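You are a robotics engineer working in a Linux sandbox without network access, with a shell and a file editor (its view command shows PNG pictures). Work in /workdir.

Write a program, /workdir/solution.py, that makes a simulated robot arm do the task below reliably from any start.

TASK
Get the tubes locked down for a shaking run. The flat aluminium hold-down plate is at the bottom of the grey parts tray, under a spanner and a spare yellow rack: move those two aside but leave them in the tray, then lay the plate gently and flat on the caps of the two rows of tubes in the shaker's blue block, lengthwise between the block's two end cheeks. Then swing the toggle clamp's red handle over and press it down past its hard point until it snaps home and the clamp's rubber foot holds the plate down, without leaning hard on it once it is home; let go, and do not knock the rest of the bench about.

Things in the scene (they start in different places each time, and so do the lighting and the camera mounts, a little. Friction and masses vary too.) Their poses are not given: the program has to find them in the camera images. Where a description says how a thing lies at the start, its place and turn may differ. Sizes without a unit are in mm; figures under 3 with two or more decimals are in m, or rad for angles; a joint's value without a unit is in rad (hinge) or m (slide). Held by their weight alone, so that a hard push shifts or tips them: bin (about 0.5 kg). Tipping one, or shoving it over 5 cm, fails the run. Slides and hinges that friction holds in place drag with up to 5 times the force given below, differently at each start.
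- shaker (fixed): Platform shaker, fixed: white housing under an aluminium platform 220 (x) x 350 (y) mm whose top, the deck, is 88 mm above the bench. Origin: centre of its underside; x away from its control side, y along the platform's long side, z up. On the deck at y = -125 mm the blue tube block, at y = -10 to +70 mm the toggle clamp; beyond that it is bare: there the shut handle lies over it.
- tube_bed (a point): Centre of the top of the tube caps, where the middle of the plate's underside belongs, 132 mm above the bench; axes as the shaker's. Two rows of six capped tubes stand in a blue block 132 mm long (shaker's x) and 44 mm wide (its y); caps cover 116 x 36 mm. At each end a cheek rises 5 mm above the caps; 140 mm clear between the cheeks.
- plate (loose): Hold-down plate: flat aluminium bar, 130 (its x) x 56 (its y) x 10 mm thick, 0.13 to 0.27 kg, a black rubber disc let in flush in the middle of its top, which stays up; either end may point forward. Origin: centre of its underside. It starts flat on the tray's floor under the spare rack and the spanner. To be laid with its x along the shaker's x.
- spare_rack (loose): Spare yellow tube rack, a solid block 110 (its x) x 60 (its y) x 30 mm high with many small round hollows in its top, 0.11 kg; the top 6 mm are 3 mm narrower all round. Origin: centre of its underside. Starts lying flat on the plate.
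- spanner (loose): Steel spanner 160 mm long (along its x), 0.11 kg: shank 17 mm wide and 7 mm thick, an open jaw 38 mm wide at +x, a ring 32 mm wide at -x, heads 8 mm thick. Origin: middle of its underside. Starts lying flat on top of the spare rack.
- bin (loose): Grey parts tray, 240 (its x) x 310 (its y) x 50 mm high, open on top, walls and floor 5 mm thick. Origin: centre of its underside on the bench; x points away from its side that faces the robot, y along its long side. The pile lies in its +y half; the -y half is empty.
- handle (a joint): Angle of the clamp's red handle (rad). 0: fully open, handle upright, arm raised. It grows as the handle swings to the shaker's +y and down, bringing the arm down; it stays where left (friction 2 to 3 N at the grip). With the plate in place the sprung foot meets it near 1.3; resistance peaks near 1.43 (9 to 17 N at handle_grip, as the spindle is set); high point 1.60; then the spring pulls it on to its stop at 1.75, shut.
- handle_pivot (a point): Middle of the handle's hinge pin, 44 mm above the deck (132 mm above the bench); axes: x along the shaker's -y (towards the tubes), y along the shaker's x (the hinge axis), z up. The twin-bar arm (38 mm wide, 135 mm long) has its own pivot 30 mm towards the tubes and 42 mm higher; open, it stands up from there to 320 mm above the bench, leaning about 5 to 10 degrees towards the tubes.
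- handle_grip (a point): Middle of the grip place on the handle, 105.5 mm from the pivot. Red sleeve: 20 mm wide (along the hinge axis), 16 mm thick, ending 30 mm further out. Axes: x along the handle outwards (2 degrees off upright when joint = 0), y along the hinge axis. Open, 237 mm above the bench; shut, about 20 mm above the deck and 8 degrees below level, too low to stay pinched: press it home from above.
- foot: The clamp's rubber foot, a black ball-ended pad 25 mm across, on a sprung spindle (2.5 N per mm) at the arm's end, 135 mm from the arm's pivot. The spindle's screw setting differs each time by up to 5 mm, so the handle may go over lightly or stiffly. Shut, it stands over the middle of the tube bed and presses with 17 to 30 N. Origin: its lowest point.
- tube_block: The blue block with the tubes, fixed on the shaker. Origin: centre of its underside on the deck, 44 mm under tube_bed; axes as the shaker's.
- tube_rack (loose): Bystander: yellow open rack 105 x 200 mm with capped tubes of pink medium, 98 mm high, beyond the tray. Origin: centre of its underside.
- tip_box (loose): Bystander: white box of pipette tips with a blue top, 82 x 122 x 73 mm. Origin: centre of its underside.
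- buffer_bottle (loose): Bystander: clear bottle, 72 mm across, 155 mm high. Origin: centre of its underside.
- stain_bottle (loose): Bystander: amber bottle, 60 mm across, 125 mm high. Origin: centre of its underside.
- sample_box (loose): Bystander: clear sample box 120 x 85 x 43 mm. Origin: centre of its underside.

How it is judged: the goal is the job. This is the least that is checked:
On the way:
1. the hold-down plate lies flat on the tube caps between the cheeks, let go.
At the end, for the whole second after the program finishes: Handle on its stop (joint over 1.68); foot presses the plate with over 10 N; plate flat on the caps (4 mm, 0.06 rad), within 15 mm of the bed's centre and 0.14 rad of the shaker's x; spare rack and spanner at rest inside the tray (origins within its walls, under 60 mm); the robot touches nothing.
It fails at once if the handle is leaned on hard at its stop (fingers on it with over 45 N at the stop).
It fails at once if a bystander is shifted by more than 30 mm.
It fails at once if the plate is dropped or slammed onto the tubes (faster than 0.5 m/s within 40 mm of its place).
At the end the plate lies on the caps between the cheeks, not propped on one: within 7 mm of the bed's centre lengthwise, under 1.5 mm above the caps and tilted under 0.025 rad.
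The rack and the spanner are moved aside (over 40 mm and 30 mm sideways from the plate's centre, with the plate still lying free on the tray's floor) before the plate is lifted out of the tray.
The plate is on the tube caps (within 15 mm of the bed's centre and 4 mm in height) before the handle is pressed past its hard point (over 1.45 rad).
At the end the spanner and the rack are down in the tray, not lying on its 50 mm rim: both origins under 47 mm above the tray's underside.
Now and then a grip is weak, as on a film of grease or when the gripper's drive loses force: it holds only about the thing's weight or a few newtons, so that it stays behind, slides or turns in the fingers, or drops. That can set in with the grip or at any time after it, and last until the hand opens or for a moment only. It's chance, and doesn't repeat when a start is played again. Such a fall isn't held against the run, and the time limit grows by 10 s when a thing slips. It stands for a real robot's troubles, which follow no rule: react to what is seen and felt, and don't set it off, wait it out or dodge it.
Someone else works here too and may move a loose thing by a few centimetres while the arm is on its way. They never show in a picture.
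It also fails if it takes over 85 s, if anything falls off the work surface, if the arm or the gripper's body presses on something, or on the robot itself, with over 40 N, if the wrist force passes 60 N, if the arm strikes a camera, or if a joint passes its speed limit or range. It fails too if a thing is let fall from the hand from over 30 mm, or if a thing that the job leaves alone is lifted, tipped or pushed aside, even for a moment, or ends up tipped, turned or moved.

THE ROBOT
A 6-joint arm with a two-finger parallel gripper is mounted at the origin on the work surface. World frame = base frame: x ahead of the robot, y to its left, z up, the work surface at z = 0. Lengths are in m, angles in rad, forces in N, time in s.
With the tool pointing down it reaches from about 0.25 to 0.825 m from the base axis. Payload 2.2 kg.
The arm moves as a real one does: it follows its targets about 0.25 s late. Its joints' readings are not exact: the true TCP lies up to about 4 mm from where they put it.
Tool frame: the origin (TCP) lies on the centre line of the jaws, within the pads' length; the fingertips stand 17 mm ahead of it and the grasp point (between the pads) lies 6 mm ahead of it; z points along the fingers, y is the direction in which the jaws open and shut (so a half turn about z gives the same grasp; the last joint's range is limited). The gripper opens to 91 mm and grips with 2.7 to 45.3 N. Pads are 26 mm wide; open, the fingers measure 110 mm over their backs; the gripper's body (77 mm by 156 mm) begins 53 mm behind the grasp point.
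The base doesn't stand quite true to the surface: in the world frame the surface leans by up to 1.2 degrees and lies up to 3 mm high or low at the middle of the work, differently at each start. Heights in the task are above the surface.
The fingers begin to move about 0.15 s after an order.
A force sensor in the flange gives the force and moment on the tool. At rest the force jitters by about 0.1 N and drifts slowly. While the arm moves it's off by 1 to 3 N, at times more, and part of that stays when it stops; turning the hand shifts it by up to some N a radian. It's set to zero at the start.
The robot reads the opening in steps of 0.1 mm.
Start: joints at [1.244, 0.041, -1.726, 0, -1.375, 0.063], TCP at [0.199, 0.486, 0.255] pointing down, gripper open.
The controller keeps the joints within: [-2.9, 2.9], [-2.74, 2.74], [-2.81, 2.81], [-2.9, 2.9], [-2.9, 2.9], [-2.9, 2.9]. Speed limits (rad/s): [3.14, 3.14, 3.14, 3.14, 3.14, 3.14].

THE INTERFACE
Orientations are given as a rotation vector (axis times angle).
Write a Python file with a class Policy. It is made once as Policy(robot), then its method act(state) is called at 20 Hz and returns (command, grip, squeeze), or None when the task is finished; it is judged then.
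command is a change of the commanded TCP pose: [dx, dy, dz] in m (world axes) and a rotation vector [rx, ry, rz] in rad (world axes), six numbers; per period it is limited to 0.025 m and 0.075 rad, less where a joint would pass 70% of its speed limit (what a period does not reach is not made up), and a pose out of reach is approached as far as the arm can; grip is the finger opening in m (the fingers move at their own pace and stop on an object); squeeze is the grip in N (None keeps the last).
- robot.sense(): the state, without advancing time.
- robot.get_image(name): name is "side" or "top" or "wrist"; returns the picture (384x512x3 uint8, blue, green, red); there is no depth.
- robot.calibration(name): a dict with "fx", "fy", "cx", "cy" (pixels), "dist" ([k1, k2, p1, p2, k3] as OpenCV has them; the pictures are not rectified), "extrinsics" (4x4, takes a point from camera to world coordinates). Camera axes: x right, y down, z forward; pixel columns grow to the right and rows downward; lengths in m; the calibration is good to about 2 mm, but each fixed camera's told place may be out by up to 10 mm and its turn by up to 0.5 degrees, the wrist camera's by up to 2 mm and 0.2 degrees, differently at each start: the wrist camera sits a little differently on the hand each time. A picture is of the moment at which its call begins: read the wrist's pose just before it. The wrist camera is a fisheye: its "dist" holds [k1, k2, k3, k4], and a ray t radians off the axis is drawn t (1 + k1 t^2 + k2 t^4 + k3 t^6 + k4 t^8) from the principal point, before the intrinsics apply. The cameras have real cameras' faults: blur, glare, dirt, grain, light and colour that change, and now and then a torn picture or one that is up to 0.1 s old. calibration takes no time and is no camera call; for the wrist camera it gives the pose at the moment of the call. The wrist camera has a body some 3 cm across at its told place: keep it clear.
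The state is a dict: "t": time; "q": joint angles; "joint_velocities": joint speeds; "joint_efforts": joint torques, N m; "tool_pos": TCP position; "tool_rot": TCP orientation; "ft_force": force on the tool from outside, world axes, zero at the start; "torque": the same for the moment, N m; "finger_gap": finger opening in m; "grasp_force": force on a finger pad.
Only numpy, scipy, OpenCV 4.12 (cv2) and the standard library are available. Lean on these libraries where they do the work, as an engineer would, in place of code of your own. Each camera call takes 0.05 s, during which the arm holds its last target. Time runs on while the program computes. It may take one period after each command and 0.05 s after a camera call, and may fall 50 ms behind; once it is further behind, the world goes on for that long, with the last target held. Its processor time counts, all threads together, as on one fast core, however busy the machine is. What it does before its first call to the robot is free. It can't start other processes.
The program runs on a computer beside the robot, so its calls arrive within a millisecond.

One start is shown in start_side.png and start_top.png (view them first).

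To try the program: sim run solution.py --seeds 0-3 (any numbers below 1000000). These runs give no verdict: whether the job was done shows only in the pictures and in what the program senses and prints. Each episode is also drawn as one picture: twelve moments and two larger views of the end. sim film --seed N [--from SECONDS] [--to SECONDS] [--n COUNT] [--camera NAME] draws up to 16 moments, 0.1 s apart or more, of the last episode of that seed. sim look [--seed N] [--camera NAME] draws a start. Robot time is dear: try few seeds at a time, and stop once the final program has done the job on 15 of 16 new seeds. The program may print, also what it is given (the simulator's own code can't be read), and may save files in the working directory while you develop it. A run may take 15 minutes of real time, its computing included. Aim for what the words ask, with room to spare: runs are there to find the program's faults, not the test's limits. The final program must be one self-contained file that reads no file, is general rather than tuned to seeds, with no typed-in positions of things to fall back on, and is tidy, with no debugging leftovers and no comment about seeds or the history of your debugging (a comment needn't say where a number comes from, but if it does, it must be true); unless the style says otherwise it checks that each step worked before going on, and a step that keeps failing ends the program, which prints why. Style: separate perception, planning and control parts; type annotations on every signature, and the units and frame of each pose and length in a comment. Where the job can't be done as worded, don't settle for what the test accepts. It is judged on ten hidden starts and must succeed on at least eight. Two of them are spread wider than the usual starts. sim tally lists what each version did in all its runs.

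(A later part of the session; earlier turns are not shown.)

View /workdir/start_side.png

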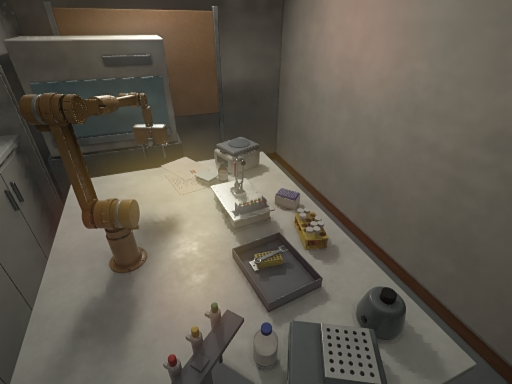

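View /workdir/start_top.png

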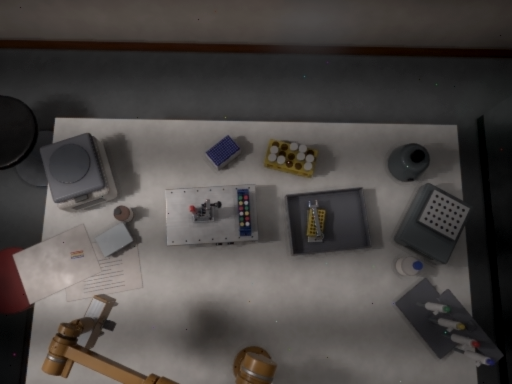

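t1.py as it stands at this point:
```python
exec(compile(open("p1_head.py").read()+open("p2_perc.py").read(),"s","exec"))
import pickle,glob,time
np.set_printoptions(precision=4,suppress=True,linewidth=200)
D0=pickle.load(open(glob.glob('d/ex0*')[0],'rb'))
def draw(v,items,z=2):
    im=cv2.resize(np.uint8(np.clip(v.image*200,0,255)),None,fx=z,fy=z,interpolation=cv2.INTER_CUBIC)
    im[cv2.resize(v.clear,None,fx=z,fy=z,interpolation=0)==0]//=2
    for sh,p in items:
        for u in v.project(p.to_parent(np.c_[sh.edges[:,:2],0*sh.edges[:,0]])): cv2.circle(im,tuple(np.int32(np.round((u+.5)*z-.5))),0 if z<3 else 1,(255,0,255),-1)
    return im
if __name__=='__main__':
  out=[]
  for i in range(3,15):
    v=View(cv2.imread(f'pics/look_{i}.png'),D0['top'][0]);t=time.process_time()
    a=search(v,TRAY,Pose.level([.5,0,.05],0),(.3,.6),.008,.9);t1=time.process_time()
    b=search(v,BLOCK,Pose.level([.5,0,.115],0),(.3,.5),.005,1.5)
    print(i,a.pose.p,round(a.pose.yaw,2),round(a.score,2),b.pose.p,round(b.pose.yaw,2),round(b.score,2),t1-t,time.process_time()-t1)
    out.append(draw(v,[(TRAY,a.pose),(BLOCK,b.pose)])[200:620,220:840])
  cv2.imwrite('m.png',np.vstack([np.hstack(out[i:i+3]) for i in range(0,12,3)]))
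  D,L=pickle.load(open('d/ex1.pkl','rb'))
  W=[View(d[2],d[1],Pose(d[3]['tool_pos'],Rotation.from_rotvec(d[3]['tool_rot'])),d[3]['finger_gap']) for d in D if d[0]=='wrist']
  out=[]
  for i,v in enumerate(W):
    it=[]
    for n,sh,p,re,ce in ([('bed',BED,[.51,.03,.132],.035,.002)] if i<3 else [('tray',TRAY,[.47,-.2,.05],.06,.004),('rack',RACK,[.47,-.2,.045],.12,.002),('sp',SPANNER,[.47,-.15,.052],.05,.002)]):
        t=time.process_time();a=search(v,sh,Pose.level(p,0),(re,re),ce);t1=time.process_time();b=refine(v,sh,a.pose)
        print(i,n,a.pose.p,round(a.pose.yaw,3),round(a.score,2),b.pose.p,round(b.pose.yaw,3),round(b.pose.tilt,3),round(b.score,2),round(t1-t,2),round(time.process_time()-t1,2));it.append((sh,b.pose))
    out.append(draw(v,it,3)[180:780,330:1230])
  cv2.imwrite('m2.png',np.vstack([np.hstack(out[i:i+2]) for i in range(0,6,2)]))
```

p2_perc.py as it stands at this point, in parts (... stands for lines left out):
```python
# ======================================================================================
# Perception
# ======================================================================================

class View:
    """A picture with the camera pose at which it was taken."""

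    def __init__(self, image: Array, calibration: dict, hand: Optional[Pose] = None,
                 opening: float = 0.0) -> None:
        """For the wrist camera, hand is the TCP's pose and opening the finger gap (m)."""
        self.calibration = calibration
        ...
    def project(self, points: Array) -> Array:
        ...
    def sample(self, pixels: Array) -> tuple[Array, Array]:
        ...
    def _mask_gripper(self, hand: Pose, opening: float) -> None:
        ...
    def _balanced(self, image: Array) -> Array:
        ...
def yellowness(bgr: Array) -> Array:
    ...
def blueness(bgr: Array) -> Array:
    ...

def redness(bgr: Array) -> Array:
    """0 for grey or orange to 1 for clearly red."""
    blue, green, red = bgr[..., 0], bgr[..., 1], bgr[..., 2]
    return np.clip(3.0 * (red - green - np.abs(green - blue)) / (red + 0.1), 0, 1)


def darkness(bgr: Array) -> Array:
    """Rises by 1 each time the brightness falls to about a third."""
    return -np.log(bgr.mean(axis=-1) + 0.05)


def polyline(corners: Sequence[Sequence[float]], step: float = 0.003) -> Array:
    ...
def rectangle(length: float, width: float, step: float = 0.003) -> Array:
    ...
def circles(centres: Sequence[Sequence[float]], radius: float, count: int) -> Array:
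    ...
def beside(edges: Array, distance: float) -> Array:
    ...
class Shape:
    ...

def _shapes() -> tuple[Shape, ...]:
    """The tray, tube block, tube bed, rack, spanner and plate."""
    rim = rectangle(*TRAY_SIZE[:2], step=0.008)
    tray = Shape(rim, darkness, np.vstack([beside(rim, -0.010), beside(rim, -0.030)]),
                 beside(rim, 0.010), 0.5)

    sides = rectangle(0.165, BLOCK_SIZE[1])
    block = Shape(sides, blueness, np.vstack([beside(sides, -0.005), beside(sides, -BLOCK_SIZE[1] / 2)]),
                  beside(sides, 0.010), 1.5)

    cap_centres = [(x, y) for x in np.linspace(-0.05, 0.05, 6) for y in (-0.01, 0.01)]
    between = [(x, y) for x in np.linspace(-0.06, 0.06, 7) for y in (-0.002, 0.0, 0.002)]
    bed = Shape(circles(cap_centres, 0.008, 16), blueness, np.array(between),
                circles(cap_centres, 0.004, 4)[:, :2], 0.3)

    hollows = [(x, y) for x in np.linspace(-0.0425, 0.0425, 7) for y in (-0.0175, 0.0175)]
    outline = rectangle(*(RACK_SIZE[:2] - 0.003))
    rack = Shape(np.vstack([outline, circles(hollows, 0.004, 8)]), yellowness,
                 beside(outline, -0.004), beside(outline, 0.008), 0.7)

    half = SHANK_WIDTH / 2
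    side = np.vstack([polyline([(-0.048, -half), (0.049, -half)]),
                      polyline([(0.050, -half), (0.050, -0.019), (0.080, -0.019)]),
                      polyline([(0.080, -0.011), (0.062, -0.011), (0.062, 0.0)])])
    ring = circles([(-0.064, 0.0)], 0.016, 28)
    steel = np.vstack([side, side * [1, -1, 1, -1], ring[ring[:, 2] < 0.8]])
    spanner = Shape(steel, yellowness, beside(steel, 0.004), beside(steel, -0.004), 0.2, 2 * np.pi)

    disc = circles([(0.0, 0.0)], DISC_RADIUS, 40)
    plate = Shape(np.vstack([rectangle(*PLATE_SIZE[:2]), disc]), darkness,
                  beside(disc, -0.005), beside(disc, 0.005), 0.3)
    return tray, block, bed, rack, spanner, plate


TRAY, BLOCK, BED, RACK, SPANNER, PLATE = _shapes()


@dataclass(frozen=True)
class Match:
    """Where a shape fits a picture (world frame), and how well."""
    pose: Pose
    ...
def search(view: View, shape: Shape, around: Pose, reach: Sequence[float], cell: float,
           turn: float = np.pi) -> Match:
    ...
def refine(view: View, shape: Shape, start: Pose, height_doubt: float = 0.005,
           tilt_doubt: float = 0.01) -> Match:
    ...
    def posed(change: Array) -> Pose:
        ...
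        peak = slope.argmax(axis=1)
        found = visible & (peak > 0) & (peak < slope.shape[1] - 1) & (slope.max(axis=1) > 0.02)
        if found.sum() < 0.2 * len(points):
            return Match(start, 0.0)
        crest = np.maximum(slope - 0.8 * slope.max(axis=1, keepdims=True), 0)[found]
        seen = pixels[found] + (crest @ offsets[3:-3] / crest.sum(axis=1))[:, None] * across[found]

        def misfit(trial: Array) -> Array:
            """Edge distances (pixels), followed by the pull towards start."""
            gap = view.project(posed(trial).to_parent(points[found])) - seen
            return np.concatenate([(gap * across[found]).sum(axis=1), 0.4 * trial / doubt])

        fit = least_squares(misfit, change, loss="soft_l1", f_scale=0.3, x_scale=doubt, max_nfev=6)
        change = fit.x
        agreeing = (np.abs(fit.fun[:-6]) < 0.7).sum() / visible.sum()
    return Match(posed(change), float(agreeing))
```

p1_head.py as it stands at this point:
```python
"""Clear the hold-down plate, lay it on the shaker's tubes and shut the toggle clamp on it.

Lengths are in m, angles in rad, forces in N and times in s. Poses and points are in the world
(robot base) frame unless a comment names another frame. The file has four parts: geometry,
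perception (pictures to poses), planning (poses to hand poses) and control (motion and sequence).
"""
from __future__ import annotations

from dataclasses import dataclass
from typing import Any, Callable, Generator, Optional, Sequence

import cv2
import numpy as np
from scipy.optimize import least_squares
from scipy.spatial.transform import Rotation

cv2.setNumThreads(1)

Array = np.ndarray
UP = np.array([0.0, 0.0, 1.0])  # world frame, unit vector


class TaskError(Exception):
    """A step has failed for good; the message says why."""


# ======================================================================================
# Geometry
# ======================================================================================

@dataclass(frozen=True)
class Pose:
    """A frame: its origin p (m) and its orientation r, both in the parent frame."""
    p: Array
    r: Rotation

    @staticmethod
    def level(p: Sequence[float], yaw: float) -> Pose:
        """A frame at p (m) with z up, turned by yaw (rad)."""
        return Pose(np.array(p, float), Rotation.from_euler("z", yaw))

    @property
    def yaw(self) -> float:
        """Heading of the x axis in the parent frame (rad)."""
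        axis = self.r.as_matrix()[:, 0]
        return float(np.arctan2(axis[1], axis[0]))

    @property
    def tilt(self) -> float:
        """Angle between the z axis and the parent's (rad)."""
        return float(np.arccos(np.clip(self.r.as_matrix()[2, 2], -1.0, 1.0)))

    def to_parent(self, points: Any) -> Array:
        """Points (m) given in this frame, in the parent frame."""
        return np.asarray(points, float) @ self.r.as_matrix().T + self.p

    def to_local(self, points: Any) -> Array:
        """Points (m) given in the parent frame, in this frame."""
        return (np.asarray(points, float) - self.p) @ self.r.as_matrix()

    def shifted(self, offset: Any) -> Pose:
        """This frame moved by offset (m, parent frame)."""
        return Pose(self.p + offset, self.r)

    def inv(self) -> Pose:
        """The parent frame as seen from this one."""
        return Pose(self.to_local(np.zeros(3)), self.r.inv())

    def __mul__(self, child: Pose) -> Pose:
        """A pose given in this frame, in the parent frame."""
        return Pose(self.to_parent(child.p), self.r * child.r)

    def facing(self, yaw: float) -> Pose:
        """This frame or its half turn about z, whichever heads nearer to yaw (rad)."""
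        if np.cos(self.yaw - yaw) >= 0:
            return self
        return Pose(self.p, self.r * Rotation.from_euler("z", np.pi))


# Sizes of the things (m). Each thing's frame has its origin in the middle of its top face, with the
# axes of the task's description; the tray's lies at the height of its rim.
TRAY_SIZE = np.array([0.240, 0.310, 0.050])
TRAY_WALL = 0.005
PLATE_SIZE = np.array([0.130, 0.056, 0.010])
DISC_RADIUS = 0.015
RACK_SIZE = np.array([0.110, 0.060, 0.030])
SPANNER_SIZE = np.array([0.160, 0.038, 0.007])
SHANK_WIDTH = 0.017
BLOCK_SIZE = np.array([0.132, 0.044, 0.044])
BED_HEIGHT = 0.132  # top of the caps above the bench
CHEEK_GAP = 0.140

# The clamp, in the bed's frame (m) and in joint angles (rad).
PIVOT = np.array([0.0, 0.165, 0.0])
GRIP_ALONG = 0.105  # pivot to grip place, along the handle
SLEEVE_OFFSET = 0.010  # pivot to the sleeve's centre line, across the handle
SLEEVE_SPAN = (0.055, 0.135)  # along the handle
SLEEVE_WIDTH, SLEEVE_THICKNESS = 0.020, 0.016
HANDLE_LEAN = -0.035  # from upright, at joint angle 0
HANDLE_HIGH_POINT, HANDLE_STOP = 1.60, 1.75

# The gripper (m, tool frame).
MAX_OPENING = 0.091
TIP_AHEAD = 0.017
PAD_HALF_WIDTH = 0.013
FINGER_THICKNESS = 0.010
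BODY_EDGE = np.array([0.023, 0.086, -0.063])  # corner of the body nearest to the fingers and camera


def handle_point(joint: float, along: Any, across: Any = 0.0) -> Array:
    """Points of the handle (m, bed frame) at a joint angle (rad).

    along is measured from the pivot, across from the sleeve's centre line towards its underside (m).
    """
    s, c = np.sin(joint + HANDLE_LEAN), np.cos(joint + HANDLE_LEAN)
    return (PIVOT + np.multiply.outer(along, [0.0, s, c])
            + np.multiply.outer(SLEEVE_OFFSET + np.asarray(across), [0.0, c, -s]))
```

```bash
cd /workdir; python3 - <<'E'
s=open('p2_perc.py').read()
a=s.index("    sides = rectangle(0.165");b=s.index("    cap_centres")
s=s[:a]+'''    sides = rectangle(0.165, BLOCK_SIZE[1], step=0.005)
    deck = rectangle(*DECK_SIZE, step=0.010) + [*DECK_CENTRE[:2], 0.0, 0.0]
    shaker = Shape(np.vstack([sides, deck]), vividness,
                   np.vstack([beside(sides, -0.008), beside(sides, -0.018)]),
                   np.vstack([beside(sides, 0.012), beside(sides, 0.025)]), 1.5, 2 * np.pi)

'''+s[b:]
s=s.replace("tray, block, bed","tray, shaker, bed").replace("TRAY, BLOCK, BED","TRAY, SHAKER, BED").replace("The tray, tube block, tube bed","The tray, shaker (in the bed's frame), tube bed")
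s=s.replace('''def darkness(''','''def vividness(bgr: Array) -> Array:
    """0 for grey to 1 for any clear colour."""
    high = bgr.max(axis=-1)
    return np.clip(3.0 * (high - bgr.min(axis=-1)) / (high + 0.1), 0, 1)


def darkness(''')
a=s.index("        def misfit");
s=s[:a]+'''        def misfit(trial: Array) -> Array:
            """Edge distances (pixels), levelling off for stray edges, then the pull towards start."""
            gap = ((view.project(posed(trial).to_parent(points[found])) - seen) * across[found]).sum(axis=1)
            return np.concatenate([gap / (1 + (gap / 0.5) ** 2) ** 0.25, trial / doubt])

        fit = least_squares(misfit, change, x_scale=doubt, max_nfev=6)
        change = fit.x
        agreeing = (np.abs(fit.fun[:-6]) < 0.6).sum() / visible.sum()
    return Match(posed(change), float(agreeing))
'''
s+='''

def locate(view: View, shape: Shape, around: Pose, reach: Sequence[float], turn: float = np.pi,
           cell: float = 0.002, height_doubt: float = 0.005, tilt_doubt: float = 0.01) -> Optional[Match]:
    """Search for a shape and refine it (arguments as for those steps); None if it isn't there."""
    rough = search(view, shape, around, reach, cell, turn)
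    fine = refine(view, shape, rough.pose, height_doubt, tilt_doubt)
    if rough.score < MIN_SEARCH_SCORE or fine.score < MIN_AGREEMENT:
        return None
    return Match(fine.pose, rough.score + fine.score)


def best_pose(matches: Sequence[Optional[Match]]) -> Optional[Pose]:
    """The pose (world frame) of the best of some matches, if there is any."""
    found = [match for match in matches if match is not None]
    return max(found, key=lambda match: match.score).pose if found else None


def survey_bench(view: View) -> tuple[Pose, Pose]:
    """Rough poses (world frame) of the tube bed and the tray, sought all over the arm's reach."""
    reach = (0.30, 0.55)  # m, about a point 0.55 m ahead of the base
    middle = BED_HEIGHT - 0.75 * BLOCK_SIZE[2]  # between the deck and the block's top
    shaker = search(view, SHAKER, Pose.level([0.55, 0.0, middle], 0.0), reach, 0.006, np.pi / 2)
    tray = search(view, TRAY, Pose.level([0.55, 0.0, TRAY_SIZE[2]], 0.0), reach, 0.008)
    if min(shaker.score, tray.score) < MIN_SEARCH_SCORE:
        raise TaskError("the top camera doesn't show both the shaker and the tray")
    return shaker.pose.shifted((BED_HEIGHT - middle) * UP), tray.pose


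def handle_angle(view: View, bed: Pose) -> Optional[float]:
    """The joint angle (rad) at which the sleeve's outline covers the most red; None if unseen."""
    red = np.where(view.clear > 0, redness(view.image), 0.0)
    along, across = np.meshgrid(np.linspace(*SLEEVE_SPAN, 4), np.array([-0.5, 0.5]) * SLEEVE_THICKNESS)
    side = [SLEEVE_WIDTH / 2, 0.0, 0.0]
    joints = np.arange(-0.1, HANDLE_STOP + 0.15, 0.02)
    covered = []
    for joint in joints:
        section = handle_point(joint, along.ravel(), across.ravel())
        corners = view.project(bed.to_parent(np.vstack([section - side, section + side])))
        outline = np.zeros_like(view.clear)
        cv2.fillConvexPoly(outline, cv2.convexHull(np.int32(corners.round())), 1)
        covered.append(red[(outline & view.clear) > 0])
    strong = max(np.percentile(values, 75) if values.size > 30 else 0.0 for values in covered)
    if strong < 0.15:
        return None
    return float(joints[np.argmax([(values - 0.4 * strong).sum() for values in covered])])


'''
s=s.replace('''class View:''','''MIN_SEARCH_SCORE = 0.45
MIN_AGREEMENT = 0.35


class View:''')
open('p2_perc.py','w').write(s)
s=open('p1_head.py').read()
s=s.replace("CHEEK_GAP = 0.140\n","CHEEK_GAP = 0.140\nDECK_SIZE = (0.220, 0.350)\nDECK_CENTRE = (0.0, 0.125, -0.044)  # bed frame\n").replace("[0.023, 0.086, -0.063]","[0.0205, 0.084, -0.065]")
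s=s.replace("TIP_AHEAD = 0.017\n","TIP_AHEAD = 0.017\nPAD_AHEAD = 0.006\n")
open('p1_head.py','w').write(s)
s=open('t1.py').read()
s=s.replace("search(v,BLOCK,Pose.level([.5,0,.115],0),(.3,.5),.005,1.5)","search(v,SHAKER,Pose.level([.55,0,.099],0),(.3,.55),.006,1.57)").replace("(BLOCK,","(SHAKER,").replace("(.3,.6),.008,.9","(.3,.55),.008")
open('t1.py','w').write(s)
E
OMP_NUM_THREADS=1 python3 t1.py
cat > p3_plan.py <<'E'
# ======================================================================================
# Planning
# ======================================================================================

# The raised clamp foot hangs where the top of an upright gripper's body would be while it lays the
# plate. Leaning the hand back along the plate takes the body past the foot.
PLATE_LEAN = np.radians(15)
PINCH_LEAN = np.radians(35)  # keeps the body off the clamp's raised arm
PINCH_RELEASE = 1.15  # joint angle at which the handle is let go, before the foot meets the plate
PRESSABLE = 1.0  # joint angle from which the handle can be pressed from above
PRESS_RADIUS = 0.095  # m from the pivot to the pressing fingertips, along the bed's y
OVER_CLAMP = 0.240  # m above the bed at which the TCP can cross the open clamp
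JAW_SLACK = 0.020  # m by which the jaws open wider than the thing they go round


def hand_pose(point: Array, yaw: float, lean: float = 0.0, ahead: float = 0.0) -> Pose:
    """TCP pose, pointing down, that has point (m) this far ahead (m) of the TCP.

    The camera's side heads along yaw (rad); lean (rad) tips the wrist away from that side.
    """
    r = Rotation.from_euler("ZYX", [yaw, -lean, np.pi])
    return Pose(point - r.apply([0.0, 0.0, ahead]), r)


def bed_viewpoint(bed: Pose) -> Pose:
    """TCP pose from which the wrist camera sees the whole bed, clear of the clamp's foot."""
    return hand_pose(bed.to_parent([-0.055, -0.040, 0.070]), bed.yaw)


def tray_viewpoint(tray: Pose) -> Pose:
    """TCP pose from which the wrist camera sees the whole tray."""
    return hand_pose(tray.to_parent([-0.060, 0.020, 0.135]), tray.yaw)


def handle_viewpoint(bed: Pose, joint: float) -> Pose:
    """TCP pose from which the wrist camera sees the handle when that is near a joint angle (rad)."""
    place = [0.0, 0.215, 0.170] if joint < PRESSABLE else [0.0, PIVOT[1] + PRESS_RADIUS, 0.100]
    return hand_pose(bed.to_parent(place), bed.yaw - np.pi / 2, PINCH_LEAN if joint < PRESSABLE else 0.0)


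def handle_pinch(bed: Pose, joint: float) -> Pose:
    """TCP pose that pinches the handle's grip place at a joint angle (rad)."""
    lean = PINCH_LEAN * np.clip(1.0 - joint / PINCH_RELEASE, 0.0, 1.0)
    return hand_pose(bed.to_parent(handle_point(joint, GRIP_ALONG)), bed.yaw - np.pi / 2, lean, PAD_AHEAD)


def handle_press(bed: Pose, joint: float) -> Pose:
    """TCP pose at which the shut fingertips rest on the handle at a joint angle (rad)."""
    angle = joint + HANDLE_LEAN
    edges = PRESS_RADIUS + np.array([-PAD_HALF_WIDTH, PAD_HALF_WIDTH])
    height = np.max(edges / np.tan(angle)) - (SLEEVE_OFFSET - SLEEVE_THICKNESS / 2) / np.sin(angle)
    return hand_pose(bed.to_parent(PIVOT + [0.0, PRESS_RADIUS, height]), bed.yaw - np.pi / 2, 0.0, TIP_AHEAD)


@dataclass(frozen=True)
class Item:
    """A loose thing and how it is gripped: across its y, in the middle."""
    name: str
    shape: Shape
    size: Array  # m
    width: float  # m between the pads
    depth: float  # m from its top down to the middle of the fingertips
    lean: float = 0.0  # rad

    def grasp(self, pose: Pose, heading: float) -> Pose:
        """TCP pose that grips it at pose, with the camera's side nearest to heading (rad)."""
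        yaw = pose.facing(heading).yaw
        centring = PAD_HALF_WIDTH * np.sin(self.lean) * np.array([np.cos(yaw), np.sin(yaw), 0.0])
        return hand_pose(pose.p + centring - self.depth * UP, yaw, self.lean, TIP_AHEAD)

    def footprint(self, pose: Pose, fingers: bool = False) -> Array:
        """Points (m, world frame) round it at pose, and round the opened fingers if asked."""
        edges = rectangle(*self.size[:2], step=0.008)
        if fingers:
            span = self.width + JAW_SLACK + 2 * FINGER_THICKNESS
            edges = np.vstack([edges, rectangle(2 * PAD_HALF_WIDTH, span, step=0.008)])
        return pose.to_parent(np.column_stack([edges[:, :2], np.zeros(len(edges))]))

    def distance(self, pose: Pose, points: Array) -> float:
        """Smallest sideways distance (m) from it at pose to world points (m); negative inside."""
        return float(box_distance(Pose.level(pose.p, pose.yaw), self.size, points).min())


RACK_ITEM = Item("spare rack", RACK, RACK_SIZE, RACK_SIZE[1], 0.022)
SPANNER_ITEM = Item("spanner", SPANNER, SPANNER_SIZE, SHANK_WIDTH, SPANNER_SIZE[2] + 0.003)
PLATE_ITEM = Item("plate", PLATE, PLATE_SIZE, PLATE_SIZE[1],
                  PLATE_SIZE[2] + 0.003 - PAD_HALF_WIDTH * np.sin(PLATE_LEAN), PLATE_LEAN)

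Placed = tuple[Item, Pose]  # a thing and its pose in the world frame


def box_distance(pose: Pose, size: Array, points: Array) -> Array:
    """Signed distances (m) in the x-y plane of pose from a centred box (m) to world points (m)."""
    excess = np.abs(pose.to_local(points)[:, :2]) - size[:2] / 2
    return np.linalg.norm(np.maximum(excess, 0), axis=1) + np.minimum(excess.max(axis=1), 0)


def floor_height(tray: Pose) -> float:
    """World z (m) of the tray's floor."""
    return float(tray.p[2] - TRAY_SIZE[2] + TRAY_WALL)


def wall_clearance(tray: Pose, points: Array) -> float:
    """How far (m) world points (m) keep inside the tray's walls; negative if some are outside."""
    return float(-box_distance(tray, TRAY_SIZE - 2 * TRAY_WALL, points).max())


def rides_on(rack: Pose, spanner: Pose) -> bool:
    """Whether the spanner lies squarely on the rack and between the pads, so that both go as one."""
    centre = rack.to_local(spanner.p)
    at_pads = rack.to_local(spanner.to_parent([[-centre[0] - 0.02, 0, 0], [-centre[0] + 0.02, 0, 0]]))
    return bool(abs(centre[0]) < 0.038 and abs(centre[1]) < 0.020 and centre[2] > -0.005
                and abs(np.sin(spanner.yaw - rack.yaw)) < 0.7
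                and np.abs(at_pads[:, 1]).max() < (RACK_SIZE[1] - SHANK_WIDTH) / 2 + 0.003)


def hinders(thing: Placed, wanted: Placed) -> bool:
    """Whether a thing lies on the wanted one or where the fingers must go to grip that."""
    (item, pose), (wanted_item, wanted_pose) = thing, wanted
    return item.distance(pose, wanted_item.footprint(wanted_pose, fingers=True)) < 0.003


def free_spot(tray: Pose, load: Sequence[Placed], others: Sequence[Placed]) -> Pose:
    """Pose (world frame) on the tray's floor for the first thing of a load that keeps it farthest
    from the walls and from the other things. A spanner by itself stays near a wall to leave room.
    """
    item, pose = load[0]
    outline = pose.to_local(np.vstack([item.footprint(pose, fingers=True)]
                                      + [rider.footprint(place) for rider, place in load[1:]]))
    enough = 0.010 if item is SPANNER_ITEM else 0.025  # m from the walls
    height = floor_height(tray) + item.size[2] - tray.p[2]

    def room(spot: Pose) -> float:
        """Merit (m) of a pose: room up to the walls first, then distance from the others."""
        points = spot.to_parent(outline)
        apart = min(other.distance(place, points) for other, place in others)
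        off_centre = abs(tray.to_local(spot.p)[0])
        return (4 * min(wall_clearance(tray, points) - enough, 0.0) + 4 * min(apart - 0.015, 0.0)
                + apart - off_centre / 4)

    spots = [(tray * Pose.level([x, y, height], 0.0)).facing(pose.yaw)
             for x in (-0.03, -0.015, 0.0, 0.015, 0.03) for y in np.arange(-0.12, 0.121, 0.01)]
    spot = max(spots, key=room)
    if wall_clearance(tray, spot.to_parent(outline)) < 0.003:
        raise TaskError(f"there is no room in the tray for the {item.name}")
    return spot


def plate_goal(bed: Pose) -> Pose:
    """Pose (world frame) of the plate's top when it lies on the caps."""
    return Pose.level(bed.p + PLATE_SIZE[2] * UP, bed.yaw)


def plate_is_seated(bed: Pose, plate: Pose) -> bool:
    """Whether the plate lies on the caps with both ends inside the cheeks."""
    offset = plate_goal(bed).to_local(plate.p)
    return bool(abs(offset[0]) < (CHEEK_GAP - PLATE_SIZE[0]) / 2 - 0.0007 and abs(offset[1]) < 0.008
                and abs(offset[2]) < 0.008 and abs(np.sin(plate.yaw - bed.yaw)) < 0.07)


E
cat > p4_ctl.py <<'E'
# ======================================================================================
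# Control
# ======================================================================================

PERIOD = 0.05  # s
TRAVEL_SPEED, CARRY_SPEED, APPROACH_SPEED, TOUCH_SPEED = 0.35, 0.20, 0.08, 0.015  # m/s
TURN_SPEED = 1.1  # rad/s
RAMP_TIME = 0.3  # s to reach full speed
TOUCH_FORCE, BUMP_FORCE, PRESS_LIMIT = 4.0, 20.0, 32.0  # N
LOAD_SQUEEZE, HANDLE_SQUEEZE = 40.0, 12.0  # N
ATTEMPTS = 4

Steps = Generator[Array, None, Any]  # yields one change of the commanded TCP pose per period


class Setback(Exception):
    """A step went wrong in a way that is worth another look and another try."""


class Arm:
    """Motions of the hand, each a generator of commands."""

    def __init__(self, robot: Any) -> None:
        self.robot = robot
        self.state = robot.sense()
        self.target = self.pose  # commanded TCP pose
        self.opening = MAX_OPENING  # m
        self.squeeze = LOAD_SQUEEZE  # N
        self.held: Optional[Item] = None
        self.forces = [self.state["ft_force"]] * 4  # the latest readings, N

    def update(self, state: dict) -> None:
        """Take in this period's readings."""
        self.state = state
        self.forces = self.forces[1:] + [state["ft_force"]]

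    @property
    def pose(self) -> Pose:
        """Measured TCP pose."""
        return Pose(np.array(self.state["tool_pos"]), Rotation.from_rotvec(self.state["tool_rot"]))

    @property
    def gap(self) -> float:
        """Measured finger opening (m)."""
        return float(self.state["finger_gap"])

    def force(self, readings: int = 2) -> Array:
        """Force on the tool (N, world axes), averaged over the latest readings."""
        return np.mean(self.forces[-readings:], axis=0)

    def look(self, camera: str = "wrist") -> View:
        """The median of three pictures, which drops a torn one. The arm must be at rest."""
        first = self.robot.get_image(camera)
        self.state = self.robot.sense()
        calibration = self.robot.calibration(camera)
        second, third = self.robot.get_image(camera), self.robot.get_image(camera)
        image = np.maximum(np.minimum(first, second), np.minimum(np.maximum(first, second), third))
        return View(image, calibration, self.pose if camera == "wrist" else None, self.gap)

    def step(self, pose: Pose) -> Steps:
        """Command a TCP pose for one period, and notice if a held thing is lost."""
        change = np.concatenate([pose.p - self.target.p, (pose.r * self.target.r.inv()).as_rotvec()])
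        self.target = pose
        yield change
        if self.held is not None and self.gap < self.held.width - 0.009:
            item, self.held = self.held, None
            raise Setback(f"the {item.name} slipped out of the fingers")

    def follow(self, path: Callable[[float], Pose], cruise: float, limit: float = BUMP_FORCE) -> Steps:
        """Run along a path of TCP poses (parameter 0 to 1) that takes cruise s at full speed.

        Backs off and raises Setback when the force changes by more than limit (N).
        """
        ramp = min(RAMP_TIME, np.sqrt(cruise * RAMP_TIME))
        count = int(np.ceil((max(cruise, ramp) + ramp) / PERIOD)) + 1
        times = (np.arange(count) + 0.5) * PERIOD
        rates = np.minimum(np.minimum(times, times[::-1]), RAMP_TIME)
        unloaded = self.force(4)
        for progress in np.cumsum(rates) / rates.sum():
            yield from self.step(path(progress))
            load = self.force() - unloaded
            if np.linalg.norm(load) > limit:
                yield from self.retreat_to(self.pose.shifted(0.004 * load / np.linalg.norm(load)))
                raise Setback("the hand ran into something")

    def move(self, goal: Pose, speed: float = TRAVEL_SPEED, limit: float = BUMP_FORCE) -> Steps:
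        """Go straight to a TCP pose at speed (m/s); limit (N) as for follow."""
        start = self.target
        shift, turn = goal.p - start.p, (goal.r * start.r.inv()).as_rotvec()
        cruise = max(np.linalg.norm(shift) / speed, np.linalg.norm(turn) / TURN_SPEED)
        yield from self.follow(lambda u: Pose(start.p + u * shift, Rotation.from_rotvec(u * turn) * start.r),
                               cruise, limit)

    def rise_to(self, height: float, speed: float = TRAVEL_SPEED) -> Steps:
        """Go straight up, if need be, until the TCP is at this world z (m)."""
        if height > self.target.p[2] + 0.001:
            yield from self.move(self.target.shifted((height - self.target.p[2]) * UP), speed)

    def retreat_to(self, goal: Pose) -> Steps:
        """Take the commanded pose back to a nearby TCP pose as fast as commands allow."""
        start = self.target
        turn = (goal.r * start.r.inv()).as_rotvec()
        count = int(max(np.linalg.norm(goal.p - start.p) / 0.02, np.linalg.norm(turn) / 0.06)) + 1
        for u in np.arange(1, count + 1) / count:
            yield from self.step(Pose(start.p + u * (goal.p - start.p),
                                      Rotation.from_rotvec(u * turn) * start.r))

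    def settle(self, tolerance: float = 0.008, timeout: float = 1.5) -> Steps:
        """Wait until the TCP is still and within tolerance (m) of its target, for at most timeout (s)."""
        for _ in range(int(timeout / PERIOD)):
            before = self.pose.p
            yield from self.step(self.target)
            if (np.linalg.norm(self.pose.p - before) < 0.0003
                    and np.linalg.norm(self.pose.p - self.target.p) < tolerance):
                return
        if np.linalg.norm(self.pose.p - self.target.p) > 0.012:
            self.target = self.pose  # out of reach: the controller's target is where the arm stopped

    def lower(self, height: float, speed: float, rise: float = TOUCH_FORCE) -> Steps:
        """Go down at speed (m/s) to a world z (m), or until the upward force stands rise (N) above
        its lowest so far. Returns whether it touched; the hand then rests at the point of contact.
        """
        lowest = self.force(4)[2]
        waited = 0
        while self.pose.p[2] > height + 0.0007 and waited * PERIOD < 1.0:
            drop = min(speed * PERIOD, self.target.p[2] - height)
            waited += drop < 1e-6
            yield from self.step(self.target.shifted(-drop * UP))
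            lowest = min(lowest, self.force(4)[2])
            if self.force()[2] - lowest > rise:
                yield from self.retreat_to(self.target.shifted((self.pose.p[2] - self.target.p[2]) * UP))
                return True
        return False

    def close(self, squeeze: float) -> Steps:
        """Shut the fingers with a force (N) and wait until they stand still."""
        self.opening, self.squeeze = 0.0, squeeze
        gaps = []
        while len(gaps) < 7 or (gaps[-3] - gaps[-1] > 0.0003 and len(gaps) < 40):
            yield from self.step(self.target)
            gaps.append(self.gap)

    def open(self, opening: float) -> Steps:
        """Let go, and wait until the fingers are this far apart (m)."""
        self.held, self.opening = None, min(opening, MAX_OPENING)
        for _ in range(30):
            if abs(self.gap - self.opening) < 0.003:
                return
            yield from self.step(self.target)


class Job:
    """The sequence of steps, each checked and tried again after a setback."""

    def __init__(self, arm: Arm) -> None:
        self.arm = arm
        self.bed, self.tray = survey_bench(arm.look("top"))
        self.plate: Optional[Pose] = None  # where the plate was last seen or let go
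        self.joint = 0.0  # the handle's angle as last seen (rad)

    def run(self) -> Steps:
        """The whole task."""
        yield from self.arm.rise_to(self.bed.p[2] + OVER_CLAMP - 0.05)
        yield from self.arm.move(bed_viewpoint(self.bed).shifted((OVER_CLAMP - 0.07) * UP))
        yield from self.attempt("finding the tube bed", self.find_bed)
        yield from self.attempt("clearing the plate", self.clear_plate)
        yield from self.attempt("laying the plate", self.lay_plate)
        yield from self.go_round_clamp()
        yield from self.attempt("shutting the clamp", self.shut_clamp)

    def attempt(self, what: str, action: Callable[[], Steps]) -> Steps:
        """Repeat an action until it gets through without a setback."""
        for _ in range(ATTEMPTS):
            try:
                return (yield from action())
            except Setback as setback:
                print(f"{self.arm.state['t']:.1f} s, {what}: {setback}")
                yield from self.recover()
        raise TaskError(f"{what} failed {ATTEMPTS} times")

    def recover(self) -> Steps:
        """Set down whatever is still held, let go and back off."""
        arm = self.arm
        item, arm.held = arm.held, None
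        yield from arm.retreat_to(arm.pose)
        if item is not None:
            yield from arm.settle()
            yield from arm.lower(floor_height(self.tray) + TIP_AHEAD - 0.005, 2 * TOUCH_SPEED)
        if arm.opening < 0.001 and arm.gap > 0.003:
            yield from arm.open(arm.gap + JAW_SLACK)
        yield from arm.move(arm.target.shifted(0.03 * UP), CARRY_SPEED, PRESS_LIMIT)

    def view_from(self, viewpoint: Pose) -> Steps:
        """Go to a TCP pose, rising first, and return the wrist camera's view."""
        yield from self.arm.rise_to(viewpoint.p[2] - 0.04)
        self.arm.opening = MAX_OPENING
        yield from self.arm.move(viewpoint)
        yield from self.arm.settle()
        return self.arm.look()

    def find_bed(self) -> Steps:
        """Measure the tube bed from close by."""
        view = yield from self.view_from(bed_viewpoint(self.bed))
        match = locate(view, BED, self.bed, (0.035, 0.035), turn=0.25, height_doubt=0.01)
        if match is None:
            raise Setback("the tube caps can't be made out")
        self.bed = Pose.level(match.pose.p, match.pose.yaw)

    # ---- handling a loose thing ----

    def sight(self, item: Item, guess: Pose) -> Steps:
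        """Hover over a thing and measure it there, following it if it has been moved.

        Returns its pose and the view that it was measured in.
        """
        arm = self.arm
        for _ in range(3):
            hover = item.grasp(guess, self.bed.yaw).shifted((item.depth + 0.035) * UP)
            if np.linalg.norm((hover.p - arm.target.p)[:2]) > 0.02:
                yield from arm.rise_to(max(hover.p[2], self.tray.p[2] + TIP_AHEAD + 0.02))
            arm.opening = item.width + JAW_SLACK
            yield from arm.move(hover)
            yield from arm.settle()
            view = arm.look()
            match = locate(view, item.shape, Pose.level(guess.p, guess.yaw), (0.05, 0.05), turn=0.5)
            if match is None:
                break
            moved = np.linalg.norm((match.pose.p - guess.p)[:2])
            guess = match.pose
            if moved < 0.012:
                return guess, view
        raise Setback(f"the {item.name} isn't where it was")

    def pick(self, item: Item, pose: Pose) -> Steps:
        """Grip a thing from the hover and lift it a little. Returns its pose in the tool frame."""
        arm = self.arm
        grasp = item.grasp(pose, self.bed.yaw)
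        yield from arm.move(grasp.shifted((item.depth + 0.012) * UP), APPROACH_SPEED)
        yield from arm.settle(0.002)
        if item is RACK_ITEM:
            yield from arm.lower(grasp.p[2] + 0.004, 3 * TOUCH_SPEED, 1.5 * TOUCH_FORCE)
        touched = yield from arm.lower(grasp.p[2], TOUCH_SPEED)
        if arm.pose.p[2] > grasp.p[2] + max(0.008, item.depth / 2):
            raise Setback(f"the fingers landed on something beside the {item.name}")
        if touched:
            yield from arm.step(arm.target.shifted(0.0008 * UP))
        yield from arm.close(LOAD_SQUEEZE)
        if abs(arm.gap - item.width) > 0.007:
            raise Setback(f"the fingers shut to {1000 * arm.gap:.0f} mm, not on the {item.name}")
        arm.held = item
        in_hand = arm.pose.inv() * Pose.level(pose.p, pose.yaw)
        yield from arm.move(arm.target.shifted(0.018 * UP), APPROACH_SPEED)
        return (yield from self.check_hold(item, in_hand))

    def check_hold(self, item: Item, in_hand: Pose) -> Steps:
        """See that a thing still sits in the hand about as given (tool frame); returns how it does."""
        arm = self.arm
        yield from arm.settle()
        view = arm.look()
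        expected = arm.pose * in_hand
        match = locate(view, item.shape, expected, (0.02, 0.01), turn=0.1, height_doubt=0.01, tilt_doubt=0.1)
        if match is None:
            raise Setback(f"the {item.name} isn't in the hand as it was gripped")
        slip = expected.inv() * match.pose
        if slip.p[2] < -0.010 or slip.tilt > 0.2:
            raise Setback(f"the {item.name} has slid or turned in the fingers")
        return arm.pose.inv() * expected * Pose.level([*slip.p[:2], 0.0], slip.yaw)

    def put_down(self, item: Item, hand: Pose) -> Steps:
        """Lower a held thing from above its place, where the TCP has the pose hand, and let go."""
        arm = self.arm
        yield from arm.move(hand.shifted(0.009 * UP), APPROACH_SPEED)
        yield from arm.settle(0.001)
        if not (yield from arm.lower(hand.p[2] - 0.012, TOUCH_SPEED, 1.5 * TOUCH_FORCE)):
            raise Setback(f"the {item.name} met no support")
        yield from arm.open(item.width + JAW_SLACK)
        yield from arm.move(arm.target.shifted((item.depth + 0.012) * UP), CARRY_SPEED)

    # ---- clearing the plate ----

    def survey_tray(self) -> Steps:
        """Measure the tray, and return the poses of the rack, the spanner and the plate if it shows."""
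        view = yield from self.view_from(tray_viewpoint(self.tray))
        tray = locate(view, TRAY, self.tray, (0.06, 0.06), turn=0.3, cell=0.004, height_doubt=0.001)
        if tray is None:
            raise Setback("the tray can't be made out")
        self.tray = Pose.level([*tray.pose.p[:2], self.bed.p[2] - BED_HEIGHT + TRAY_SIZE[2]], tray.pose.yaw)

        def in_tray(shape: Shape, height: float) -> Optional[Match]:
            """A shape anywhere in the tray, about height (m) above its floor."""
            plane = Pose.level([*self.tray.p[:2], floor_height(self.tray) + height], self.tray.yaw)
            return locate(view, shape, plane, (0.08, 0.135), cell=0.003, height_doubt=0.01)

        rack = best_pose([in_tray(RACK, RACK_SIZE[2] + PLATE_SIZE[2] / 2)])
        if rack is None:
            raise Setback("the spare rack can't be made out")
        on_rack = Pose.level(rack.p + SPANNER_SIZE[2] * UP, rack.yaw)
        spanner = best_pose([locate(view, SPANNER, on_rack, (0.05, 0.04), cell=0.0025)])
        if spanner is None or not rides_on(rack, spanner):
            spanner = best_pose([in_tray(SPANNER, height) for height in (0.010, 0.027, 0.044)])
        if spanner is None:
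            raise Setback("the spanner can't be made out")
        plate = best_pose([in_tray(PLATE, PLATE_SIZE[2])]) if self.plate is not None else None
        if plate is not None and RACK_ITEM.distance(rack, plate.p[None]) < 0:
            plate = None
        return rack, spanner, plate

    def clear_plate(self) -> Steps:
        """Move things aside until the plate is seen to lie free."""
        for _ in range(ATTEMPTS):
            rack, spanner, plate = yield from self.survey_tray()
            if plate is not None:
                self.plate = plate
            elif self.plate is None or RACK_ITEM.distance(rack, self.plate.p[None]) < 0.02:
                self.plate = rack.shifted(-RACK_SIZE[2] * UP)  # hidden under the rack
            at_rack, at_spanner, at_plate = (RACK_ITEM, rack), (SPANNER_ITEM, spanner), (PLATE_ITEM, self.plate)
            riding = rides_on(rack, spanner)
            rack_hinders = hinders(at_rack, at_plate) or wall_clearance(self.tray, rack.p[None]) < 0.02
            spanner_hinders = hinders(at_spanner, at_plate) or wall_clearance(self.tray, spanner.p[None]) < 0.01
            if riding and (rack_hinders or spanner_hinders):
                yield from self.move_aside([at_rack, at_spanner], [at_plate])
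            elif spanner_hinders or (rack_hinders and hinders(at_spanner, at_rack)):
                yield from self.move_aside([at_spanner], [at_plate, at_rack])
            elif rack_hinders:
                yield from self.move_aside([at_rack], [at_plate, at_spanner])
            elif plate is not None:
                return
            else:
                raise Setback("the plate can't be made out")
        raise TaskError("the plate is still not free after moving things aside")

    def move_aside(self, load: Sequence[Placed], others: Sequence[Placed]) -> Steps:
        """Carry the first thing of a load, with what lies on it, to a free spot in the tray."""
        arm = self.arm
        item, seen = load[0]
        pose, _ = yield from self.sight(item, seen)
        if np.linalg.norm((pose.p - seen.p)[:2]) > 0.012:
            raise Setback(f"the {item.name} has been moved")
        spot = free_spot(self.tray, load, others)
        in_hand = yield from self.pick(item, pose)
        hand = spot.facing(pose.yaw) * in_hand.inv()
        if item is SPANNER_ITEM:
            yield from arm.rise_to(hand.p[2] + RACK_SIZE[2] + PLATE_SIZE[2] + 0.012, CARRY_SPEED)
        yield from arm.move(Pose(np.append(hand.p[:2], arm.target.p[2]), hand.r), CARRY_SPEED)
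        yield from self.put_down(item, hand)

    # ---- laying the plate ----

    def find_plate(self) -> Steps:
        """Look for the plate round its last known place, at every height at which it can lie."""
        last = self.plate.p
        on_bed = np.linalg.norm((last - self.bed.p)[:2]) < 0.07
        viewpoint = bed_viewpoint(self.bed)
        if not on_bed:
            viewpoint = viewpoint.shifted(np.append((last - self.bed.p)[:2], 0.0))
        view = yield from self.view_from(viewpoint)
        goal = plate_goal(self.bed)
        if on_bed:
            match = locate(view, PLATE, goal, (0.025, 0.025), turn=0.3, height_doubt=0.002)
            if match is not None:
                return match.pose
        heights = np.linspace(floor_height(self.tray) + PLATE_SIZE[2], goal.p[2], 7)
        return best_pose([locate(view, PLATE, Pose.level([*last[:2], height], 0.0), (0.09, 0.09), cell=0.003,
                                 height_doubt=0.02, tilt_doubt=0.1) for height in heights])

    def lay_plate(self) -> Steps:
        """Bring the plate to the bed until it is seen to be seated there."""
        for _ in range(ATTEMPTS):
            if self.plate_astray:
                plate = yield from self.find_plate()
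                if plate is None:
                    raise Setback("the plate can't be found")
                self.plate = plate
                if plate_is_seated(self.bed, plate):
                    return
            self.plate_astray = True
            yield from self.carry_plate()
        raise TaskError("the plate won't seat between the cheeks")

    def carry_plate(self) -> Steps:
        """Pick the plate up and lay it on the caps."""
        arm = self.arm
        pose, _ = yield from self.sight(PLATE_ITEM, self.plate)
        self.plate = pose.facing(self.bed.yaw)
        in_hand = yield from self.pick(PLATE_ITEM, self.plate)
        goal = plate_goal(self.bed)
        try:
            above = (goal * in_hand.inv()).shifted(0.020 * UP)
            yield from arm.rise_to(above.p[2], CARRY_SPEED)
            yield from arm.settle(timeout=0.2)
            yield from arm.move(above, CARRY_SPEED)
            in_hand = yield from self.check_hold(PLATE_ITEM, in_hand)
            yield from self.put_down(PLATE_ITEM, goal * in_hand.inv())
        finally:
            self.plate = arm.pose * in_hand

    # ---- shutting the clamp ----

    def go_round_clamp(self) -> Steps:
        """Cross over the open clamp to the handle's side."""
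        height = self.bed.p[2] + OVER_CLAMP
        yield from self.arm.rise_to(height)
        beyond = handle_viewpoint(self.bed, 0.0)
        yield from self.arm.move(Pose(np.append(beyond.p[:2], height), beyond.r))

    def shut_clamp(self) -> Steps:
        """Swing the handle over and press it home, until it is seen to lie at its stop."""
        pressed = False
        for _ in range(ATTEMPTS + 2):
            view = yield from self.view_from(handle_viewpoint(self.bed, self.joint))
            joint = handle_angle(view, self.bed)
            if joint is None:
                raise Setback("the red handle can't be made out")
            self.joint = joint
            if joint > HANDLE_HIGH_POINT and pressed:
                return
            if joint < PRESSABLE:
                yield from self.swing_handle()
            else:
                pressed = yield from self.press_handle()
        raise TaskError("the handle doesn't stay at its stop")

    def swing_handle(self) -> Steps:
        """Pinch the handle lightly, so that it can turn between the pads, and draw it over."""
        arm, start = self.arm, max(self.joint, 0.0)
        pinch = handle_pinch(self.bed, start)
        arm.opening = SLEEVE_WIDTH + 1.5 * JAW_SLACK
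        yield from arm.move(pinch * Pose.level([0.0, 0.0, -0.055], 0.0))
        yield from arm.move(pinch, 1.5 * APPROACH_SPEED)
        yield from arm.settle(0.002)
        yield from arm.close(HANDLE_SQUEEZE)
        if abs(arm.gap - SLEEVE_WIDTH) > 0.005:
            raise Setback("the fingers missed the handle")
        sweep = PINCH_RELEASE - start
        yield from arm.follow(lambda u: handle_pinch(self.bed, start + u * sweep),
                              sweep * GRIP_ALONG / APPROACH_SPEED, PRESS_LIMIT)
        yield from arm.settle()
        self.joint = PINCH_RELEASE
        yield from arm.open(SLEEVE_WIDTH + JAW_SLACK)

    def press_handle(self) -> Steps:
        """Push the handle through its hard point with shut fingertips; returns whether its stop was felt."""
        arm = self.arm
        yield from arm.close(LOAD_SQUEEZE)
        yield from arm.move(handle_press(self.bed, min(self.joint, PINCH_RELEASE + 0.1)).shifted(0.012 * UP),
                            CARRY_SPEED)
        yield from arm.settle(0.002)
        if (yield from arm.lower(handle_press(self.bed, HANDLE_HIGH_POINT).p[2], 2 * TOUCH_SPEED, PRESS_LIMIT)):
            raise Setback("the handle is blocked")
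        stop = handle_press(self.bed, HANDLE_STOP).p[2]
        felt = yield from arm.lower(stop - 0.012, 0.7 * TOUCH_SPEED, 1.5 * TOUCH_FORCE)
        yield from arm.move(arm.target.shifted(0.02 * UP), CARRY_SPEED, PRESS_LIMIT)
        return felt


class Policy:
    """The interface to the robot."""

    def __init__(self, robot: Any) -> None:
        self.arm = Arm(robot)
        self.steps = self._steps()

    def _steps(self) -> Steps:
        """The job's commands; ends early, saying why, if it can't go on."""
        try:
            yield from Job(self.arm).run()
        except (TaskError, Setback) as error:
            print(f"Stopped at {self.arm.state['t']:.1f} s: {error}")
        else:
            print(f"Plate laid and clamp shut at {self.arm.state['t']:.1f} s")

    def act(self, state: dict) -> Optional[tuple[Array, float, float]]:
        """Change of the TCP pose (m and rad, world axes), finger opening (m) and squeeze (N)."""
        self.arm.update(state)
        command = next(self.steps, None)
        return None if command is None else (command, self.arm.opening, self.arm.squeeze)
E
sed -i 's/^        self.joint = 0.0  # the handle.*/        self.plate_astray = False  # whether it has been handled since it was last seen\n&/' p4_ctl.py
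cat > tail.py <<'E'


# ---- development hooks ----
import pickle, time as _t, os
np.set_printoptions(precision=4,suppress=True,linewidth=200)
_REC={'views':[],'log':[],'fits':[]}
_vi=View.__init__
def _v(self,image,calibration,hand=None,opening=0.):
    _vi(self,image,calibration,hand,opening); self.idx=len(_REC['views'])
    _REC['views'].append((image,calibration,None if hand is None else (hand.p,hand.r.as_rotvec()),opening,_REC.get('t',0)))
View.__init__=_v
_N={id(s):n for n,s in zip('TRAY SHAKER BED RACK SPANNER PLATE'.split(),(TRAY,SHAKER,BED,RACK,SPANNER,PLATE))}
_se,_re,_ha=search,refine,handle_angle
def search(view,shape,around,*a,**k):
    m=_se(view,shape,around,*a,**k); _REC['last']=m.score; _REC['around']=(around.p,around.r.as_rotvec())
    if not view.fisheye: _REC.setdefault('txt',[]).append(f"top {_N[id(shape)]} {m.pose.p} {m.pose.yaw:.2f} {m.score:.2f}")
    return m
def refine(view,shape,*a,**k):
    m=_re(view,shape,*a,**k)
    _REC['fits'].append((view.idx,_N[id(shape)],m.pose.p,m.pose.r.as_rotvec(),_REC['last'],m.score,_REC['around']))
    _REC['txt'].append(f"{_REC['t']:.1f} v{view.idx} {_N[id(shape)]} {m.pose.p} yaw {m.pose.yaw:.3f} tilt {m.pose.tilt:.3f} sc {_REC['last']:.2f} {m.score:.2f}")
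    return m
def handle_angle(view,bed):
    j=_ha(view,bed); _REC['txt'].append(f"{_REC['t']:.1f} v{view.idx} handle {j}"); _REC['bed']=(bed.p,bed.yaw); _REC.setdefault('hj',[]).append((view.idx,j)); return j
_lo=Arm.lower
def _l(self,h,*a):
    r=yield from _lo(self,h,*a); _REC['txt'].append(f"{_REC['t']:.1f} lower touched={r} z-h={1000*(self.pose.p[2]-h):.1f} z={self.pose.p[2]:.4f}"); return r
Arm.lower=_l
_act=Policy.act
def _a(self,st):
    _REC['t']=st['t']
    try: r=_act(self,st)
    except Exception:
        import traceback; print(traceback.format_exc()); r=None
    _REC['log'].append((st['t'],*st['tool_pos'],*self.arm.target.p,*st['ft_force'],st['finger_gap'],st['grasp_force'],*st['q']))
    if r is None or (st['t']>83 and 'sv' not in _REC):
        _REC['sv']=1
        c=_REC['views'][0][1]['extrinsics']; n='d/r_%d.pkl'%(abs(c[0,3]*1e7+c[1,3]*1e9)%100000)
        pickle.dump(_REC,open(n,'wb')); print(n)
        if VERBOSE: print('\n'.join(_REC['txt']))
    return r
Policy.act=_a
VERBOSE=True
E
cat > b.sh <<'E'
cat p1_head.py p2_perc.py p3_plan.py p4_ctl.py > solution.py; cat solution.py tail.py $1 > dev.py
E
sh b.sh
```

```text
3 [ 0.428 -0.24   0.05 ] -0.16 1.1 [0.49  0.03  0.099] -0.19 1.32 0.20248465999999998 0.7210423100000001
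4 [ 0.46 -0.24  0.05] -0.16 0.92 [ 0.52  -0.012  0.099] 0.0 1.31 0.18635670000000015 0.7039725999999997
5 [ 0.628 -0.24   0.05 ] -0.16 1.08 [0.55  0.024 0.099] -0.26 1.25 0.18853058000000011 0.6946206890000002
6 [ 0.58  -0.344  0.05 ] -0.16 1.01 [0.562 0.048 0.099] -0.07 1.19 0.18472656100000018 0.6649318979999999
7 [ 0.508 -0.232  0.05 ] -0.08 1.06 [0.526 0.024 0.099] -0.07 1.37 0.1358811289999995 0.5974904610000005
8 [ 0.492 -0.304  0.05 ] 0.0 1.2 [0.538 0.042 0.099] -0.22 1.22 0.14885936099999952 0.6832378490000002
9 [ 0.548 -0.352  0.05 ] -0.08 1.6 [0.538 0.072 0.099] 0.07 1.2 0.17871490000000012 0.6812657800000004
10 [ 0.58  -0.344  0.05 ] 0.16 0.88 [0.58  0.012 0.099] 0.15 1.17 0.20044048000000014 0.7458011999999998
11 [ 0.628 -0.248  0.05 ] 0.08 1.01 [0.586 0.024 0.099] -0.19 1.19 0.19849945800000057 0.6600183089999998
12 [ 0.468 -0.256  0.05 ] -0.16 0.94 [ 0.742 -0.204  0.099] 0.93 0.9 0.1851215030000013 0.630401448999999
13 [ 0.524 -0.296  0.05 ] -0.16 1.04 [0.496 0.066 0.099] -0.15 1.34 0.16464533999999986 0.5911217100000012
14 [ 0.556 -0.28   0.05 ] -0.16 1.1 [0.568 0.042 0.099] -0.07 1.17 0.1548078300000011 0.5931211209999994
0 bed [0.518 0.022 0.132] -0.196 0.84 [0.5173 0.0234 0.1318] -0.181 0.0 0.77 0.1 0.05
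1 bed [0.518 0.022 0.132] -0.196 0.94 [0.5174 0.0223 0.1317] -0.193 0.002 0.79 0.09 0.05
2 bed [0.518 0.022 0.132] -0.196 0.92 [0.5173 0.0224 0.1317] -0.192 0.003 0.68 0.09 0.05
3 tray [ 0.458 -0.208  0.05 ] 0.079 0.91 [ 0.4577 -0.2069  0.0399] 0.073 0.005 0.87 0.23 0.04
3 rack [ 0.464 -0.146  0.045] -0.349 1.08 [ 0.4635 -0.1449  0.0453] -0.313 0.002 0.83 0.25 0.05
3 sp [ 0.47  -0.146  0.052] -0.381 0.83 [ 0.472  -0.1467  0.0528] -0.373 0.003 0.98 0.44 0.04
4 tray [ 0.458 -0.212  0.05 ] 0.039 0.63 [ 0.4553 -0.213   0.0518] 0.053 0.002 0.61 0.25 0.05
4 rack [ 0.464 -0.146  0.045] -0.291 1.07 [ 0.4636 -0.1457  0.0449] -0.313 0.002 0.73 0.26 0.05
4 sp [ 0.472 -0.148  0.052] -0.381 0.83 [ 0.4724 -0.1476  0.0527] -0.375 0.005 0.91 0.41 0.05
5 tray [ 0.458 -0.212  0.05 ] 0.039 0.68 [ 0.4547 -0.2133  0.0513] 0.062 0.003 0.71 0.23 0.04
5 rack [ 0.464 -0.146  0.045] -0.291 0.9 [ 0.4636 -0.1456  0.0452] -0.316 0.001 0.76 0.27 0.05
5 sp [ 0.472 -0.148  0.052] -0.381 0.76 [ 0.4724 -0.1475  0.0526] -0.376 0.004 0.91 0.49 0.05
```

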